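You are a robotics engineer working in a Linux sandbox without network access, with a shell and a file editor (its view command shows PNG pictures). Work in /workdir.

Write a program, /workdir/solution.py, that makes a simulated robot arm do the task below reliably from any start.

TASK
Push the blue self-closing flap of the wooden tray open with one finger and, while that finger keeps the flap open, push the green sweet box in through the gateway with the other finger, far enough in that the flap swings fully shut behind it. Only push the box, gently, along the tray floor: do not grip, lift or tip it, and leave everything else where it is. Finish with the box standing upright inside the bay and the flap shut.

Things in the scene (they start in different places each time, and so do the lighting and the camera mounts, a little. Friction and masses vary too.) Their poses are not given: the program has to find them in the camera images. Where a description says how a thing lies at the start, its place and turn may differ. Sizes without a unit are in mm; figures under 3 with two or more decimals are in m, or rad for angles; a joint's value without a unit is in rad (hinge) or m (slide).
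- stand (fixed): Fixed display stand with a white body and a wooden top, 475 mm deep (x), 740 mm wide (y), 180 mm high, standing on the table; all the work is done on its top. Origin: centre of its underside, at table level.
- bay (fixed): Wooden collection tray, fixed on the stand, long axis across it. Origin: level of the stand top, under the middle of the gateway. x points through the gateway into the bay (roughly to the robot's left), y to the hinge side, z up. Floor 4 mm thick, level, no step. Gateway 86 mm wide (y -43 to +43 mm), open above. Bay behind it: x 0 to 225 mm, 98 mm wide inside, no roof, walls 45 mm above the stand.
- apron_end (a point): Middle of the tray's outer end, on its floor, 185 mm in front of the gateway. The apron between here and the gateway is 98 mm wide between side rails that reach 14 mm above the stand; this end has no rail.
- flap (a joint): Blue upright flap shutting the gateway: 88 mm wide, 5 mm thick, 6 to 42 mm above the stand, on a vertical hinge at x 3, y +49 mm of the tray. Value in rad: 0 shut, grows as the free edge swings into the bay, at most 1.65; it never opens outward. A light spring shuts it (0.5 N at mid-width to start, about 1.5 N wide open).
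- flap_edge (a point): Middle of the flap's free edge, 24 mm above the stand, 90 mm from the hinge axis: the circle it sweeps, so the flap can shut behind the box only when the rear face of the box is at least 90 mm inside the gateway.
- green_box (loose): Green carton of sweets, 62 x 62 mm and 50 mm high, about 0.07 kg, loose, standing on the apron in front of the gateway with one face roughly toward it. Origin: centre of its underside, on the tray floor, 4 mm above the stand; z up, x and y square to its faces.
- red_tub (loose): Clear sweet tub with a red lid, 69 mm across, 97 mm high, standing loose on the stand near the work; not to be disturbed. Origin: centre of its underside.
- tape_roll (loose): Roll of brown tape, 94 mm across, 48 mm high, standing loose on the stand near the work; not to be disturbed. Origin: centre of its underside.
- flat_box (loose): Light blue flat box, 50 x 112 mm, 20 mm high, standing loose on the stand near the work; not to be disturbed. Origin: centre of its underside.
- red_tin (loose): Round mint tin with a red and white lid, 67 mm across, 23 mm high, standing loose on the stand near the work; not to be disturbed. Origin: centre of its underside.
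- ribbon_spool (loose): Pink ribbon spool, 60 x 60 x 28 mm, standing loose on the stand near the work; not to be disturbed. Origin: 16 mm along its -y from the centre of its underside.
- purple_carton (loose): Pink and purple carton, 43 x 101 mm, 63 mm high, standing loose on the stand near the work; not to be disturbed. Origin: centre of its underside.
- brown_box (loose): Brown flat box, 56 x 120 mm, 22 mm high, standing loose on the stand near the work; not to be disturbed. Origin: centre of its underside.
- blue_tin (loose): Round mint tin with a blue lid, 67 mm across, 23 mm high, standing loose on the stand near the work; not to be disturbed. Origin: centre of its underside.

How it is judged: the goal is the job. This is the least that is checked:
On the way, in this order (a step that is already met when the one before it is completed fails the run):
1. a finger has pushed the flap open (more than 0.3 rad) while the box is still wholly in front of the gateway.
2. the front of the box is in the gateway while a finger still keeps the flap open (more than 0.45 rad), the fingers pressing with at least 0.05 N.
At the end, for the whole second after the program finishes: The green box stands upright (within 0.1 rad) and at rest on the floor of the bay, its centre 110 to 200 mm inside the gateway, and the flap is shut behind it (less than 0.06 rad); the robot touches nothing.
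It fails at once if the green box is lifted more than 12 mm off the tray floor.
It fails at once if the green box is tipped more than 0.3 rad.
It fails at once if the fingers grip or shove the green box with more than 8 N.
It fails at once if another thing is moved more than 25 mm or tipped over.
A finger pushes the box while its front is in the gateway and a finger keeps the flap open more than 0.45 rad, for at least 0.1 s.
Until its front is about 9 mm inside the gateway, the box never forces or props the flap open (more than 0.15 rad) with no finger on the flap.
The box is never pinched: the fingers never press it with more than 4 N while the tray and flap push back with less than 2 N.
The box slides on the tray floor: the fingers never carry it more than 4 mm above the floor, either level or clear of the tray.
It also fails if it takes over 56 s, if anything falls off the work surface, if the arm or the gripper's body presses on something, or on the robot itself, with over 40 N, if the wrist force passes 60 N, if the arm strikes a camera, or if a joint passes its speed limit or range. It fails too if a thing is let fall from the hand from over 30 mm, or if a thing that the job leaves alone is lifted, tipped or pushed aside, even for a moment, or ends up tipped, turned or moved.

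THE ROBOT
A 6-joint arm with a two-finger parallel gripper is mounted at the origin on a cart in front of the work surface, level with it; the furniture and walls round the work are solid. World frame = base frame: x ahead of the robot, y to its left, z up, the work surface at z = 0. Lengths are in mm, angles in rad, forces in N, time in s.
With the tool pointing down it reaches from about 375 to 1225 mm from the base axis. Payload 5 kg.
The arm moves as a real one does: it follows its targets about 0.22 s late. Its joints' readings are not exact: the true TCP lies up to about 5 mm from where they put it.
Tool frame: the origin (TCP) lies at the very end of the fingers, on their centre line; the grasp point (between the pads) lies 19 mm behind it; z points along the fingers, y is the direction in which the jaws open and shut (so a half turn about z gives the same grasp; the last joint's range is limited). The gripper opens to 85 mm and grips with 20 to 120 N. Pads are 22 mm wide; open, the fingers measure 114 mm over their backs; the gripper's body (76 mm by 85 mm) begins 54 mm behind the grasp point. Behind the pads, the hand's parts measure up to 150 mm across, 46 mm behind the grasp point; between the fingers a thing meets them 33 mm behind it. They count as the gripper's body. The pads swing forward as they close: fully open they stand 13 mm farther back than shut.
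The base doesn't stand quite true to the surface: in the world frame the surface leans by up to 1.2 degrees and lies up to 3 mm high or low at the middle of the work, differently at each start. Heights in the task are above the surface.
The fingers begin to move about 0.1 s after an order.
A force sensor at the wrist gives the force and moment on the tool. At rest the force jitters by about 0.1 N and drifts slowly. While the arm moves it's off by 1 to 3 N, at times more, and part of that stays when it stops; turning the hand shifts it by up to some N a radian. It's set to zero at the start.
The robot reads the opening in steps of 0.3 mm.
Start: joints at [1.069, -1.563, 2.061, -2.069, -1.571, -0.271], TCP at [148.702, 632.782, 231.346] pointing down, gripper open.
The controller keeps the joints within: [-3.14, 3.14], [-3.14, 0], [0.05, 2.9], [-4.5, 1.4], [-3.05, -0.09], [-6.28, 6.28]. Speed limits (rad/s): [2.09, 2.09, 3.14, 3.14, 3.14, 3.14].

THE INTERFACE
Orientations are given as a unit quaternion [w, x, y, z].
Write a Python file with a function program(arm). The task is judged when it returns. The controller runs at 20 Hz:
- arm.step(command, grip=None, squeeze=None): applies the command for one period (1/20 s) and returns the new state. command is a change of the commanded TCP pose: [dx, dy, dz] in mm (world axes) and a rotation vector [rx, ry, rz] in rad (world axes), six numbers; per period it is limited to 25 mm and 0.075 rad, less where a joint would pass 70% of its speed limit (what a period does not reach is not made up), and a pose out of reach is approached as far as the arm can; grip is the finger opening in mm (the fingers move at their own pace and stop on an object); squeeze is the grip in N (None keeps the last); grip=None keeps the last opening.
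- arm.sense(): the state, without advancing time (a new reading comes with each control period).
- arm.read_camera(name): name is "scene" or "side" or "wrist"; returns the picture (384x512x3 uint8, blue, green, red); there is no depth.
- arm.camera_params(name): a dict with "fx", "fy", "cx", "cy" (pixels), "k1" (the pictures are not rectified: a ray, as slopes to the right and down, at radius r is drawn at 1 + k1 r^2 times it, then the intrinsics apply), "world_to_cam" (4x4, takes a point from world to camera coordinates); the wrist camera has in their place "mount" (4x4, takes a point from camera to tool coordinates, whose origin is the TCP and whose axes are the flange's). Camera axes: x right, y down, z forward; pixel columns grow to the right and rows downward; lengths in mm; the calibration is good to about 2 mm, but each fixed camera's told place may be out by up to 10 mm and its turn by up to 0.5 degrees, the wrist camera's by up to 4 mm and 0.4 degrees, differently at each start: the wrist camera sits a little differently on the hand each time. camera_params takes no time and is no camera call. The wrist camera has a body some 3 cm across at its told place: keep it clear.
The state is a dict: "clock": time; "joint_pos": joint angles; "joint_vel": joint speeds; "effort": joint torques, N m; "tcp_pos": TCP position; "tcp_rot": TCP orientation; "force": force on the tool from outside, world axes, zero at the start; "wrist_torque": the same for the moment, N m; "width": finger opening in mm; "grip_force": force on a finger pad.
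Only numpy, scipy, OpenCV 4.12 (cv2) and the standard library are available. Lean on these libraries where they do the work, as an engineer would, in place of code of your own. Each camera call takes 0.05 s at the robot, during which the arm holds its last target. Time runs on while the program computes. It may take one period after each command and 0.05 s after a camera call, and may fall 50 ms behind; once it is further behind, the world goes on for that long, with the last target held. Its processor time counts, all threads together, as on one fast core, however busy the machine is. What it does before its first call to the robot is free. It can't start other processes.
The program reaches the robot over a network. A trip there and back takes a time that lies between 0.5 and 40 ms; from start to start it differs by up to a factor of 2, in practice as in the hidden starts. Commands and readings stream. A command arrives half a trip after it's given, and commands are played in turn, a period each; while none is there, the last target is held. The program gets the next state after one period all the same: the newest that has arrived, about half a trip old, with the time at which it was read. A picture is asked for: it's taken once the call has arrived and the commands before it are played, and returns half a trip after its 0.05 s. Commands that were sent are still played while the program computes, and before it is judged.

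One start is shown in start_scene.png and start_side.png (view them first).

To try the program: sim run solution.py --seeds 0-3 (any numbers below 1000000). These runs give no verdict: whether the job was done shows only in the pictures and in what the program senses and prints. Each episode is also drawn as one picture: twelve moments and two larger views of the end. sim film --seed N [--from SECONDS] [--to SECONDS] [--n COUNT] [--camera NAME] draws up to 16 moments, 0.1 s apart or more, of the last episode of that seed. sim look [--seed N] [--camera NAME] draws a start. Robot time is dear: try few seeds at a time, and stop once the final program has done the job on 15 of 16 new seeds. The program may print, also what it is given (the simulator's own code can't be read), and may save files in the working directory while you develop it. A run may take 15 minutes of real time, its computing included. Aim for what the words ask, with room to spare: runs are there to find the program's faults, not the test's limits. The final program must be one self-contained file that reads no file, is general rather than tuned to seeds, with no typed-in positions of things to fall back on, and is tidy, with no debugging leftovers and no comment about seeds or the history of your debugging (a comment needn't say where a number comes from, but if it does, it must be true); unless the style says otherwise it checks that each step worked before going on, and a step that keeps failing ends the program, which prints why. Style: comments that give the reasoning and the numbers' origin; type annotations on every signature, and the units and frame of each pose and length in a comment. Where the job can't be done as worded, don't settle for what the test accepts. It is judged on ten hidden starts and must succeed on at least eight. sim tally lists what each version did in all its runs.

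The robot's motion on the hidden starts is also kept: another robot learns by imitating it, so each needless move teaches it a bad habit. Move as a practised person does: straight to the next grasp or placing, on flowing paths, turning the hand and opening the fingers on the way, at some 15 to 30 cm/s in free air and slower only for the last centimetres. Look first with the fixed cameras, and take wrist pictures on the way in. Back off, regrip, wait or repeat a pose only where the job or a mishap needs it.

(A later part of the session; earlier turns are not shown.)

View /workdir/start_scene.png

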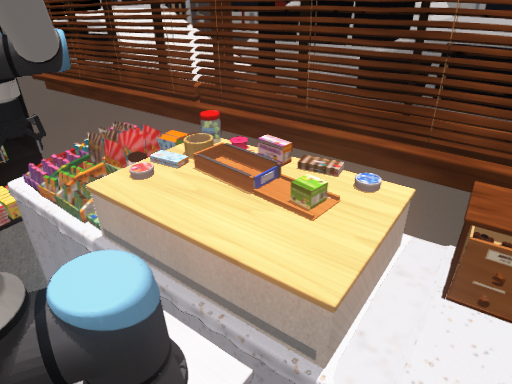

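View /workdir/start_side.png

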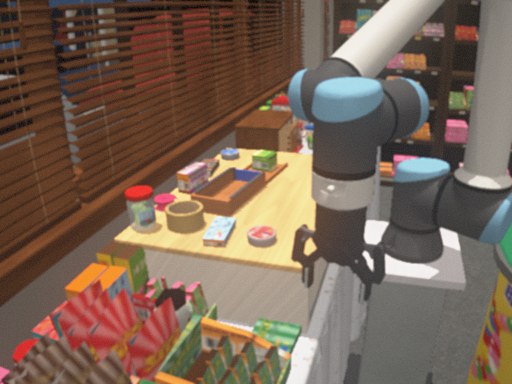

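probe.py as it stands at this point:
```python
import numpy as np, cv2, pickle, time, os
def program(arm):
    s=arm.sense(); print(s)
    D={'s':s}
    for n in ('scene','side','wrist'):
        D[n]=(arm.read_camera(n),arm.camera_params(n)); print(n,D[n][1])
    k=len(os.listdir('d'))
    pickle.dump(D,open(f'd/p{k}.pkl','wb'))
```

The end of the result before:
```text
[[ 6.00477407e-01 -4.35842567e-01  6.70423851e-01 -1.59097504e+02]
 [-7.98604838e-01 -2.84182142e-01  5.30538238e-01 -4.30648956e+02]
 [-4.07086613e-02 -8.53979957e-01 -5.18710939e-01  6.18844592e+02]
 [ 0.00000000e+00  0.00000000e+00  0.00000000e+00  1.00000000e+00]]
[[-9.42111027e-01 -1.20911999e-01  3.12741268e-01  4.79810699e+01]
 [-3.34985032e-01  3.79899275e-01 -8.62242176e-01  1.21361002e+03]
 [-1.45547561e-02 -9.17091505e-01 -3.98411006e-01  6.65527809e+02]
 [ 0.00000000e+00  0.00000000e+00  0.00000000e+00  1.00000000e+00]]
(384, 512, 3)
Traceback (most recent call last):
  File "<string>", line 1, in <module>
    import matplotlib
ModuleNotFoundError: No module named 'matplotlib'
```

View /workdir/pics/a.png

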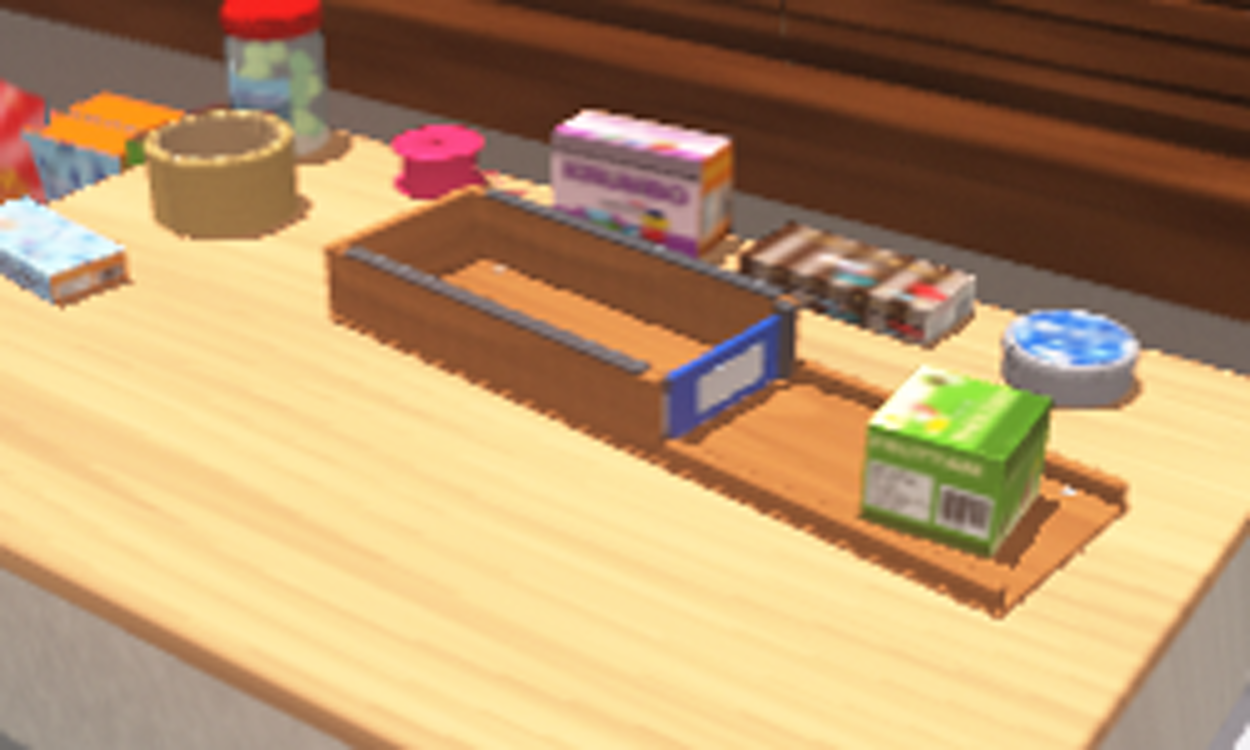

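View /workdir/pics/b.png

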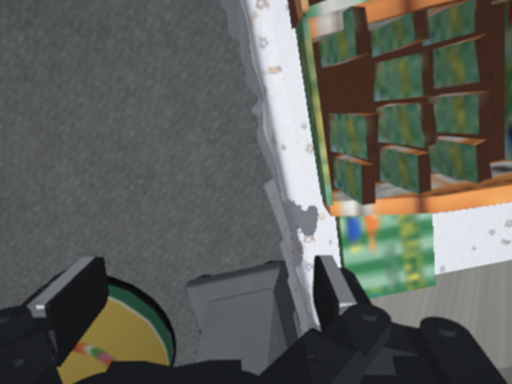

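```bash
cd /workdir; cat > probe.py <<'E'
import numpy as np, cv2, pickle, time, os
from scipy.spatial.transform import Rotation as Ro
def back(c,uv,z):
    d=(np.array(uv,float)-[c['cx'],c['cy']])/[c['fx'],c['fy']]; u=d.copy()
    for _ in range(6): u=d/(1+c['k1']*(u@u))
    T=np.linalg.inv(c['world_to_cam']); r=T[:3,:3]@np.r_[u,1]
    return T[:3,3]+r*(z-T[2,3])/r[2]
def blob(m,c,z,ok):
    n,l,st,ce=cv2.connectedComponentsWithStats(m)
    for i in np.argsort(-st[:,4]):
        if i and ok(back(c,ce[i],z)): return back(c,ce[i],z)
def program(arm):
    D={'log':[],'w':[]}
    for n in ('scene','side','wrist'): D[n]=(arm.read_camera(n),arm.camera_params(n))
    im,c=D['scene']; h=cv2.cvtColor(im,cv2.COLOR_BGR2HSV)
    box=blob(cv2.inRange(h,(35,100,50),(75,255,255)),c,210,lambda p:400<p[0]<900 and abs(p[1])<300)
    fl=blob(cv2.inRange(h,(108,130,60),(125,255,255)),c,204,lambda p:np.linalg.norm(p-box)<200 and p[1]>box[1]+30)
    print(box,fl)
    s=arm.sense(); P=s['tcp_pos'].copy(); R=Ro.from_quat(s['tcp_rot'],scalar_first=True)
    a=np.arctan2(*(fl-box)[1::-1])-np.pi/2
    Rt=Ro.from_euler('z',a)*Ro.from_euler('x',np.pi)
    def pic(tag):
        s0=arm.sense(); im=arm.read_camera('wrist'); D['w'].append((tag,im,s0,arm.sense()))
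    def go(p,Rt,T,pics=(),wait=10):
        nonlocal P,R
        n=int(T*20); P0=P.copy(); rv=(Rt*R.inv()).as_rotvec(); u0=0
        for i in range(1,n+1):
            u=i/n;u=u*u*(3-2*u)
            D['log'].append(arm.step(np.r_[(p-P0)*(u-u0),rv*(u-u0)],85)); u0=u
            if i in pics: pic('mov')
        P=p.copy();R=Rt
        for i in range(wait): D['log'].append(arm.step(np.zeros(6)))
        if wait: pic('still')
    go(P+[30,-30,110],R,.7,wait=0)
    m=(box+fl)/2
    go(np.r_[m[:2]+[0,60],360],Rt,3.5,(50,60))
    go(np.r_[box[:2],300],Rt,1,(6,10,14))
    go(np.r_[box[:2],250],Rt,.7)
    go(np.r_[fl[:2],250],Rt,1,(7,12))
    go(np.r_[(fl+(fl-box)/np.linalg.norm(fl-box)*140)[:2],270],Rt,1)
    print(arm.sense())
    k=len(os.listdir('d'))
    pickle.dump(D,open(f'd/p{k}.pkl','wb'))
E
sim run probe.py --seeds 0-2; python3 -c "
import pickle,cv2,numpy as np
D=pickle.load(open('d/p1.pkl','rb'))
w=[x[1] for x in D['w'] if x[0]=='still']
cv2.imwrite('pics/a.png',np.vstack([np.hstack([w[0],w[1],w[2]]),np.hstack([w[3],w[4],D['w'][0][1]])]))
cv2.imwrite('pics/b.png',cv2.resize(w[2],None,fx=3,fy=3,interpolation=cv2.INTER_CUBIC))
cv2.imwrite('pics/c.png',cv2.resize(w[3],None,fx=3,fy=3,interpolation=cv2.INTER_CUBIC))
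for x in D['w']:print(x[0],x[2]['clock'],x[3]['clock'],x[2]['tcp_pos'],x[3]['tcp_pos'])
print([round(s['clock'],3) for s in D['log'][55:85]])
"
```

View /workdir/pics/a.png

View /workdir/pics/b.png

View /workdir/pics/c.png

```text
seed 0: stopped at 1.69 s: the arm or the gripper's body pressed on something with over 40 N (arm upper on bean_dispenser_c11) (1.69 s)
  peaks (forces smoothed over 0.04 s; joint_speed as a share of its limit): {'wrist_N': 1.8, 'joint_speed': 0.13}
  printed:
    [ 503.35492768 -171.30970841  210.        ] [541.68028768 -28.25217497 204.        ]
seed 1: stopped at 1.50 s: the arm or the gripper's body pressed on something with over 40 N (arm upper on bean_dispenser_c11) (1.5 s)
  peaks (forces smoothed over 0.04 s; joint_speed as a share of its limit): {'wrist_N': 1.1, 'joint_speed': 0.13}
  printed:
    [543.13190577 -68.12150485 210.        ] [510.67681019  66.43110134 204.        ]
seed 2: stopped at 1.72 s: the arm or the gripper's body pressed on something with over 40 N (arm upper on bean_dispenser_c11) (1.72 s)
  peaks (forces smoothed over 0.04 s; joint_speed as a share of its limit): {'wrist_N': 1.8, 'joint_speed': 0.13}
  printed:
    [ 480.62484752 -105.66360443  210.        ] [494.09784304   6.91161837 204.        ]
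seed 0 drawn, picture: /workdir/pics/film_4_0.png
seed 1 drawn, picture: /workdir/pics/film_4_1.png
seed 2 drawn, picture: /workdir/pics/film_4_2.png
3 run
Traceback (most recent call last):
  File "<string>", line 3, in <module>
    D=pickle.load(open('d/p1.pkl','rb'))
                  ~~~~^^^^^^^^^^^^^^^^^
FileNotFoundError: [Errno 2] No such file or directory: 'd/p1.pkl'
```

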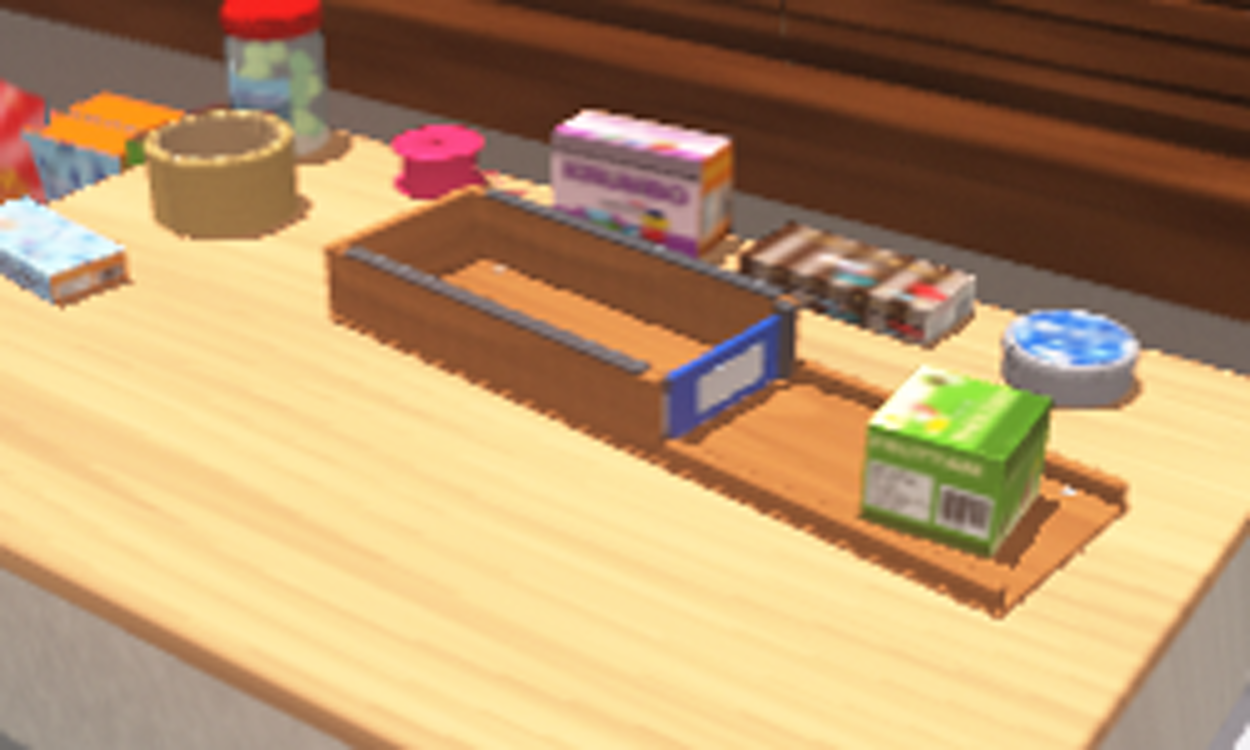

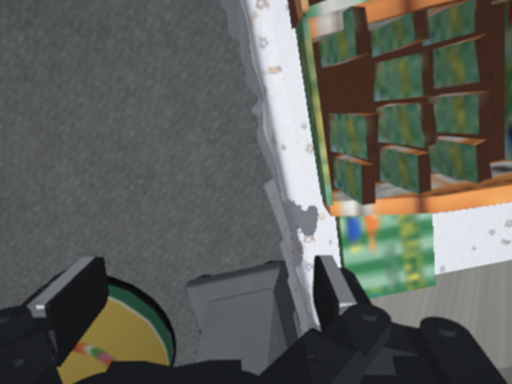

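```text
The path /workdir/pics/c.png does not exist. Please provide a valid path.
```

View /workdir/pics/film_4_0.png

```bash
cd /workdir; sim look --seed 0 --camera xx; sim film --seed 0 --camera side --n 4
```

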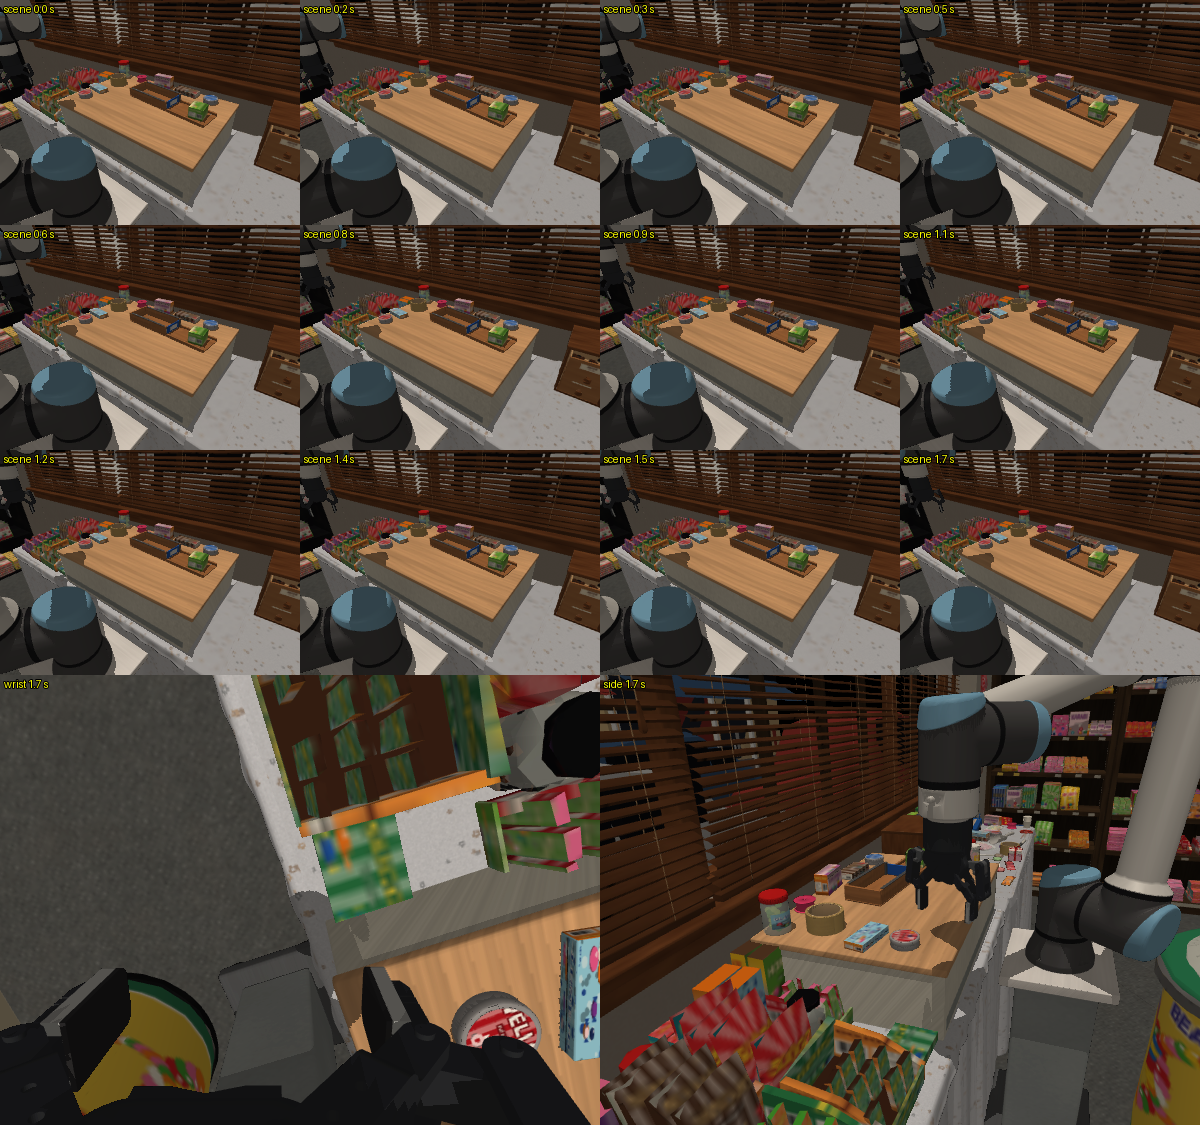

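```text
picture: /workdir/pics/part_0_0.png
refused: cameras: scene, side, wrist
```

View /workdir/pics/part_0_0.png

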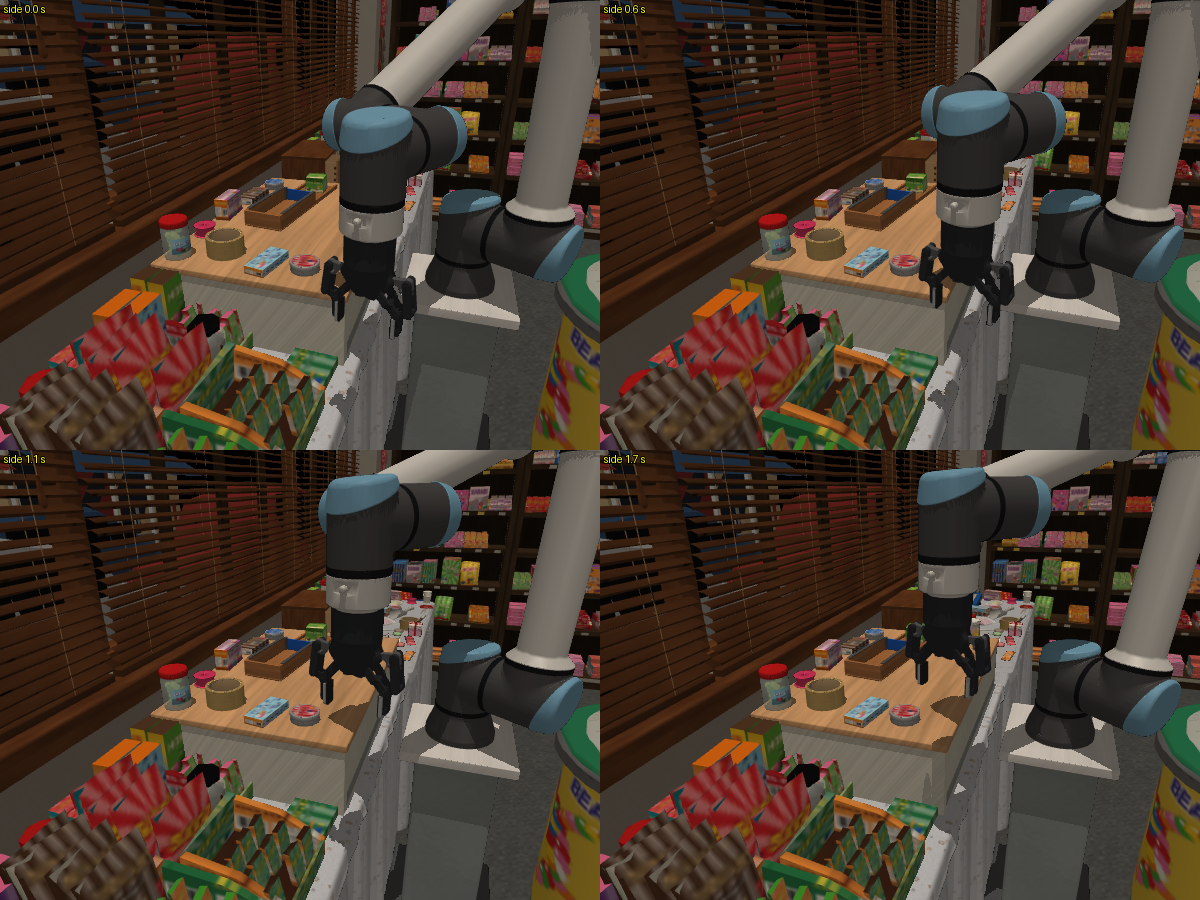

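```bash
cd /workdir; cat > probe2.py <<'E'
import numpy as np, cv2, pickle
from scipy.spatial.transform import Rotation as Ro
def program(arm):
    D=[];c=arm.camera_params('wrist')
    def go(dp,rv,n):
        for i in range(n): arm.step(np.r_[np.array(dp)/n,np.array(rv)/n])
        for i in range(8): s=arm.step(np.zeros(6))
        D.append((arm.read_camera('wrist'),s,arm.read_camera('side'))); print(s['tcp_pos'],s['joint_pos'])
        pickle.dump((D,c),open('look.pkl','wb'))
    go([0,30,100],[0,0,0],12)
    go([-110,0,60],[0,.5,0],16)
    go([-60,-100,60],[-.45,0.3,0],16)
    go([-20,-70,90],[-.35,0.2,0],16)
E
sim run probe2.py --seeds 0; python3 -c "
import pickle,cv2,numpy as np
D,c=pickle.load(open('look.pkl','rb'))
cv2.imwrite('pics/a.png',np.vstack([np.hstack([d[0] for d in D]),np.hstack([d[2] for d in D])]))"
```

View /workdir/pics/a.png

```text
seed 0: ran (6.5 s)
  peaks (forces smoothed over 0.04 s; joint_speed as a share of its limit): {'wrist_N': 1.02, 'joint_speed': 0.24}
  printed:
    [148.78515777 662.21602393 329.04251664] [ 1.09053462 -1.58320841  1.89473035 -1.8827815  -1.57080464 -0.24948943]
    [ 40.71352537 662.73921634 390.06733505] [ 1.05297038 -1.58896835  1.79602608 -1.51919714 -1.14911571 -0.34300243]
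    [-20.19403308 564.60252732 449.98325479] [ 1.04390599 -1.54340915  1.67831829 -0.90019527 -1.11601788 -0.37267921]
    [-40.94076173 494.02752908 539.56226729] [ 1.01727418 -1.51346667  1.59934292 -0.44221362 -1.14208818 -0.38054531]
seed 0 drawn, picture: /workdir/pics/film_5_0.png
1 run
```

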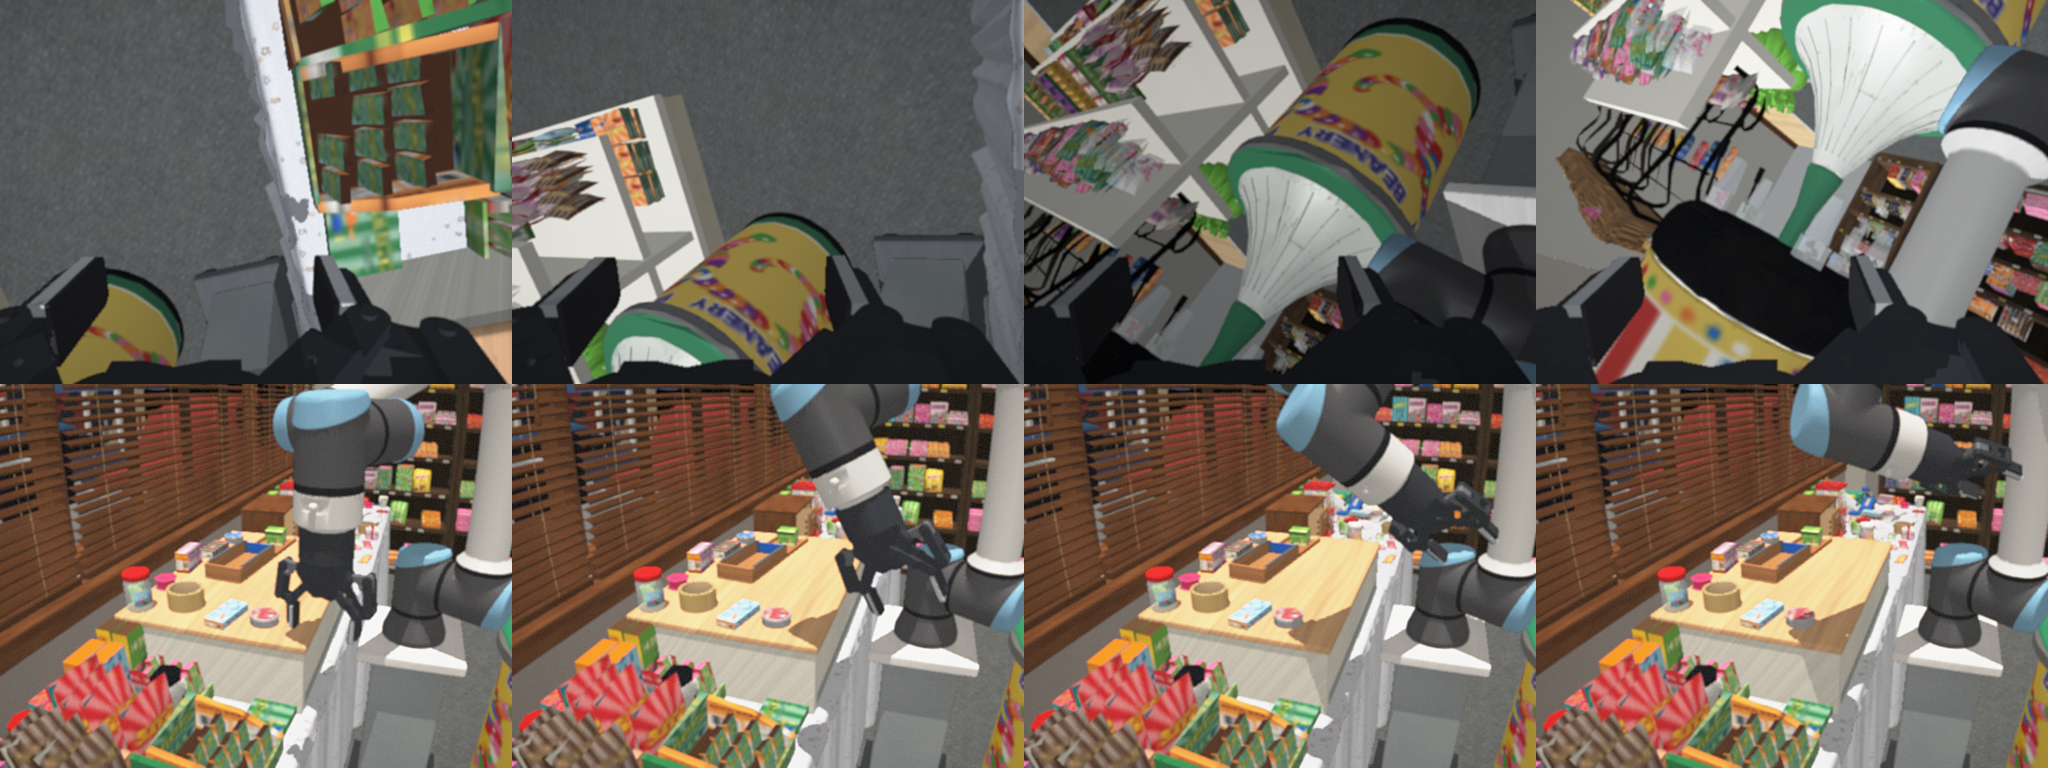

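```bash
cd /workdir; cat > tri.py <<'E'
import pickle,numpy as np,cv2
from scipy.spatial.transform import Rotation as Ro
from scipy.optimize import least_squares
D,c=pickle.load(open('look.pkl','rb'))
def ray(i,u,v):
    s=D[i][1];T=np.eye(4);T[:3,:3]=Ro.from_quat(s['tcp_rot'],scalar_first=True).as_matrix();T[:3,3]=s['tcp_pos'];T=T@c['mount']
    d=np.array([(u-c['cx'])/c['fx'],(v-c['cy'])/c['fy']]);d=d/(1+c['k1']*d@d)
    r=T[:3,:3]@np.r_[d,1];return T[:3,3],r/np.linalg.norm(r)
def tri(rs):
    A=sum(np.eye(3)-np.outer(r,r) for o,r in rs);b=sum((np.eye(3)-np.outer(r,r))@o for o,r in rs);return np.linalg.solve(A,b)
print(tri([ray(2,221,314),ray(3,291,172)]))
# circles: (image,u,v)
def fit(pts,x0):
    def f(x):
        out=[]
        for p in pts:
            o,r=ray(*p);q=o+r*(x[2]-o[2])/r[2];out.append(np.hypot(*(q[:2]-x[:2]))-x[3])
        return out
    r=least_squares(f,x0);print(r.x,np.round(r.fun,1))
fit([(0,110,270),(0,150,283),(0,175,310),(0,184,340),(1,245,218),(1,270,212),(1,305,222),(1,335,250),(2,335,30),(2,375,18),(2,420,35),(2,448,70),(2,455,100)],[-400,200,-800,200])
for p in [(3,115,240),(3,125,212),(3,150,202),(3,200,215),(3,250,243),(3,300,275),(3,130,275),(3,180,308),(3,250,335)]:
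    print(ray(*p))
cv2.imwrite('pics/b.png',cv2.resize(D[3][0],None,fx=2,fy=2))
E
python3 tri.py
```

```text
[-489.21179272   64.20576584  368.110827  ]
[178.18508426 654.83674616 487.04168963  77.38864864] [-1.8 -1.   0.6  2.5  1.4  0.8 -0.4 -2.   0.4  0.1 -0.1 -0.2 -0.2]
(array([ 83.06614448, 590.76496184, 519.73999658]), array([-0.895731  , -0.39368551,  0.20658579]))
(array([ 83.06614448, 590.76496184, 519.73999658]), array([-0.91352396, -0.38527128,  0.1305374 ]))
(array([ 83.06614448, 590.76496184, 519.73999658]), array([-0.9009724 , -0.42720619,  0.07578659]))
(array([ 83.06614448, 590.76496184, 519.73999658]), array([-0.83477986, -0.54903173,  0.04131281]))
(array([ 83.06614448, 590.76496184, 519.73999658]), array([-0.7324927 , -0.67946904,  0.04214566]))
(array([ 83.06614448, 590.76496184, 519.73999658]), array([-0.60786228, -0.7923738 ,  0.051451  ]))
(array([ 83.06614448, 590.76496184, 519.73999658]), array([-0.84716081, -0.4584869 ,  0.26852994]))
(array([ 83.06614448, 590.76496184, 519.73999658]), array([-0.75564962, -0.58974351,  0.28494955]))
(array([ 83.06614448, 590.76496184, 519.73999658]), array([-0.62177815, -0.7401761 ,  0.25599074]))
```

```bash
cd /workdir; cat > ik.py <<'E'
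import numpy as np
a2,a3,d1,d4,d5=612.7,571.55,180.7,174.15,119.85
q=[1.069,-1.563,2.061]
Z=d1-a2*np.sin(q[1])-a3*np.sin(q[1]+q[2])-231.3
def elbow(p):
    r=np.hypot(*p[:2]);q1=np.arctan2(p[1],p[0])-np.arcsin(d4/r);u=np.sqrt(r*r-d4*d4)-d5;h=p[2]+Z-d1
    L=np.hypot(u,h);q2=-(np.arctan2(h,u)+np.arccos((a2*a2+L*L-a3*a3)/2/a2/L))
    e=np.array([-176*np.sin(q1)+a2*np.cos(q2)*np.cos(q1),176*np.cos(q1)+a2*np.cos(q2)*np.sin(q1)])
    return q1,q2,np.hypot(*(e-[-490,64]))
if __name__=='__main__':
    print(elbow([148.7,632.8,231]),'crash',elbow([205,555,342]))
    for end in([480,-60,340],[540,0,340],[440,-60,340]):
        P=np.array([[148.7,632.8,231],[230,640,370],[end[0]+40,end[1]+480,380],end],float)
        for t in np.linspace(0,1,11):
            p=(1-t)**3*P[0]+3*t*(1-t)**2*P[1]+3*t*t*(1-t)*P[2]+t**3*P[3];print(p.round(),np.round(elbow(p),2))
E
python3 ik.py
```

```text
(np.float64(1.0687753407078113), np.float64(-1.5635180879370374), np.float64(338.75652512426973)) crash (np.float64(0.9181998717147286), np.float64(-1.7430665498349731), np.float64(289.24680902651096))
[149. 633. 231.] [  1.07  -1.56 338.76]
[179. 628. 269.] [  1.02  -1.59 334.31]
[218. 610. 300.] [  0.95  -1.62 329.21]
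[264. 577. 323.] [  0.86  -1.66 322.1 ]
[312. 530. 341.] [  0.75  -1.7  312.28]
[360. 469. 353.] [  0.62  -1.75 300.11]
[404. 393. 359.] [  0.46  -1.8  288.1 ]
[441. 303. 360.] [ 2.7000e-01 -1.8600e+00  2.8299e+02]
[469. 197. 357.] [ 5.0000e-02 -1.9100e+00  2.9725e+02]
[483.  76. 350.] [-2.1000e-01 -1.9400e+00  3.4386e+02]
[480. -60. 340.] [ -0.49  -1.95 422.58]
[149. 633. 231.] [  1.07  -1.56 338.76]
[180. 630. 269.] [  1.02  -1.59 335.63]
[224. 616. 300.] [  0.95  -1.61 334.64]
[277. 590. 323.] [  0.86  -1.63 334.92]
[333. 551. 341.] [  0.75  -1.65 336.12]
[390. 499. 353.] [  0.63  -1.67 338.12]
[443. 432. 359.] [  0.49  -1.7  341.04]
[488. 350. 360.] [ 3.3000e-01 -1.7300e+00  3.4592e+02]
[522. 251. 357.] [ 1.4000e-01 -1.7700e+00  3.5603e+02]
[541. 135. 350.] [-7.0000e-02 -1.8100e+00  3.7836e+02]
[540.   0. 340.] [-3.3000e-01 -1.8400e+00  4.2263e+02]
[149. 633. 231.] [  1.07  -1.56 338.76]
[178. 628. 269.] [  1.03  -1.59 334.  ]
[214. 610. 300.] [  0.96  -1.62 327.87]
[255. 577. 323.] [  0.87  -1.66 318.75]
[298. 530. 341.] [  0.77  -1.71 305.42]
[340. 469. 353.] [  0.64  -1.77 287.46]
[378. 393. 359.] [  0.48  -1.84 266.74]
[410. 303. 360.] [  0.29  -1.91 251.24]
[433. 197. 357.] [ 5.0000e-02 -1.9700e+00  2.6038e+02]
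[444.  76. 350.] [-2.3000e-01 -2.0200e+00  3.1607e+02]
[440. -60. 340.] [ -0.54  -2.03 413.29]
```

```bash
cd /workdir; cat > t.py <<'E'
from ik import *
for end in([480,-60,320],[540,0,320],[430,-60,320],[430,-150,320]):
    r0,b0=650,np.arctan2(632.8,148.7);r1,b1=np.hypot(*end[:2]),np.arctan2(end[1],end[0])
    o=[]
    for t in np.linspace(0,1,11):
        r=r0+(r1-r0)*t**3;b=b0+(b1-b0)*t;p=np.array([r*np.cos(b),r*np.sin(b),231+120*min(1,t*4)]);o.append((*p[:2].round().astype(int).tolist(),int(elbow(p)[2])))
    print(o)
E
python3 t.py
python3 - <<'E'
s=open('/workdir/probe.py').read()
s=s.replace("""    go(P+[30,-30,110],R,.7,wait=0)
    m=(box+fl)/2
    go(np.r_[m[:2]+[0,60],360],Rt,3.5,(50,60))
""","""    m=(box+fl)/2
    go(np.array([290,590,340.]),R,1,wait=0)
    go(np.array([470,460,350.]),R,1,wait=0)
    go(np.array([580,260,350.]),R,1,wait=0)
    go(np.r_[m[:2]+[0,60],350],Rt,1.6,(16,22))
""")
open('/workdir/probe.py','w').write(s)
E
sim run probe.py --seeds 0; cat > show.py <<'E'
import pickle,cv2,numpy as np,sys
D=pickle.load(open(f'd/p{sys.argv[1]}.pkl','rb'))
w=[x[1] for x in D['w'] if x[0]=='still']
cv2.imwrite('pics/a.png',np.vstack([np.hstack([w[0],w[1],w[2]]),np.hstack([w[3],w[4],D['w'][0][1]])]))
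cv2.imwrite('pics/b.png',cv2.resize(w[2],None,fx=3,fy=3,interpolation=cv2.INTER_CUBIC))
cv2.imwrite('pics/c.png',cv2.resize(w[3],None,fx=3,fy=3,interpolation=cv2.INTER_CUBIC))
for x in D['w']:print(x[0],x[2]['clock'],x[3]['clock'],x[2]['tcp_pos'],x[3]['tcp_pos'])
print([round(s['clock'],3) for s in D['log'][70:100]])
E
python3 show.py 1
```

View /workdir/pics/a.png

View /workdir/pics/b.png

View /workdir/pics/c.png

```text
[(149, 633, 338), (239, 604, 339), (324, 562, 340), (401, 506, 350), (466, 438, 365), (517, 359, 378), (550, 273, 389), (564, 184, 396), (557, 95, 401), (529, 12, 407), (480, -60, 421)]
[(149, 633, 338), (232, 607, 338), (311, 570, 338), (383, 522, 346), (446, 463, 361), (499, 395, 375), (538, 320, 388), (563, 240, 398), (572, 157, 406), (565, 76, 413), (540, 0, 420)]
[(149, 633, 338), (240, 604, 339), (326, 560, 340), (402, 503, 349), (466, 433, 363), (514, 352, 373), (543, 264, 380), (549, 173, 382), (533, 84, 382), (493, 5, 387), (430, -60, 411)]
[(149, 633, 338), (252, 599, 341), (348, 547, 345), (432, 479, 358), (500, 396, 376), (548, 301, 393), (574, 200, 407), (575, 97, 417), (550, 0, 427), (501, -85, 444), (430, -150, 477)]
seed 0: ran (13.22 s)
  peaks (forces smoothed over 0.04 s; joint_speed as a share of its limit): {'wrist_N': 1.22, 'joint_speed': 0.29}
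  printed:
    [ 503.35492768 -171.30970841  210.        ] [541.68028768 -28.25217497 204.        ]
    {'clock': 11.9167, 'joint_pos': array([-0.11820996, -1.70504153,  2.11688924, -1.98265123, -1.57078991,
            0.14350638]), 'joint_vel': array([ 0.00464295,  0.00150904,  0.00201322, -0.00014853,  0.0005599 ,
            0.00431749]), 'effort': array([-6.73345118e-01, -2.99749200e+01, -4.31331898e+01, -4.18065964e+00,
           -2.89494042e-02, -1.08446008e-02]), 'tcp_pos': array([577.81565367, 106.60119247, 269.96234378]), 'tcp_rot': array([-3.25269564e-06,  9.91450281e-01, -1.30485022e-01,  3.55854341e-06]), 'force': array([ 0.73764436, -0.78146295,  0.06160793]), 'wrist_torque': array([-0.0135984 , -0.01371335, -0.01127312]), 'grip_force': 0.0, 'width': 84.949}
seed 0 drawn, picture: /workdir/pics/film_6_0.png
1 run
mov 4.0167 4.0917 [563.90722719 171.41542144 350.22642448] [560.40517207 152.28128467 350.25491178]
mov 4.3917 4.4667 [547.94811144  87.74867266 350.17275282] [544.52448415  69.44146434 350.15874609]
still 5.4667 5.5417 [522.62134602 -39.33555444 349.99660679] [522.57469494 -39.5402762  350.00548039]
mov 5.8417 5.9167 [521.79426677 -45.21412686 348.01166403] [520.99117165 -51.16461164 345.75678687]
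mov 6.1167 6.1917 [518.40180352 -69.70355058 338.71546568] [517.02505727 -79.93832684 334.82536877]
mov 6.3917 6.4667 [ 513.33015726 -105.58043952  325.05002501] [ 511.76458002 -116.86246883  320.72804366]
still 7.2667 7.3417 [ 503.42172264 -170.88647999  300.14457106] [ 503.38784948 -171.08318443  300.07580492]
still 8.5417 8.6167 [ 503.34442519 -171.30145695  250.2983365 ] [ 503.34812243 -171.30400646  250.1551225 ]
mov 8.9667 9.0417 [ 506.12488288 -161.38053959  250.00638198] [ 508.40666349 -153.19445106  249.99460263]
mov 9.2917 9.3667 [ 516.88636422 -122.30414514  250.00287389] [ 520.47763315 -109.35239274  250.0027852 ]
still 10.2667 10.3417 [541.55826045 -28.7419101  249.99638243] [541.61486215 -28.51639582 249.99529648]
still 11.8417 11.9167 [577.75983661 106.38075877 269.92877632] [577.81565367 106.60119247 269.96234378]
[3.767, 3.817, 3.867, 3.917, 3.967, 4.017, 4.142, 4.192, 4.242, 4.292, 4.342, 4.392, 4.517, 4.567, 4.617, 4.667, 4.717, 4.767, 4.817, 4.867, 4.917, 4.967, 5.017, 5.067, 5.117, 5.167, 5.217, 5.267, 5.317, 5.367]
```

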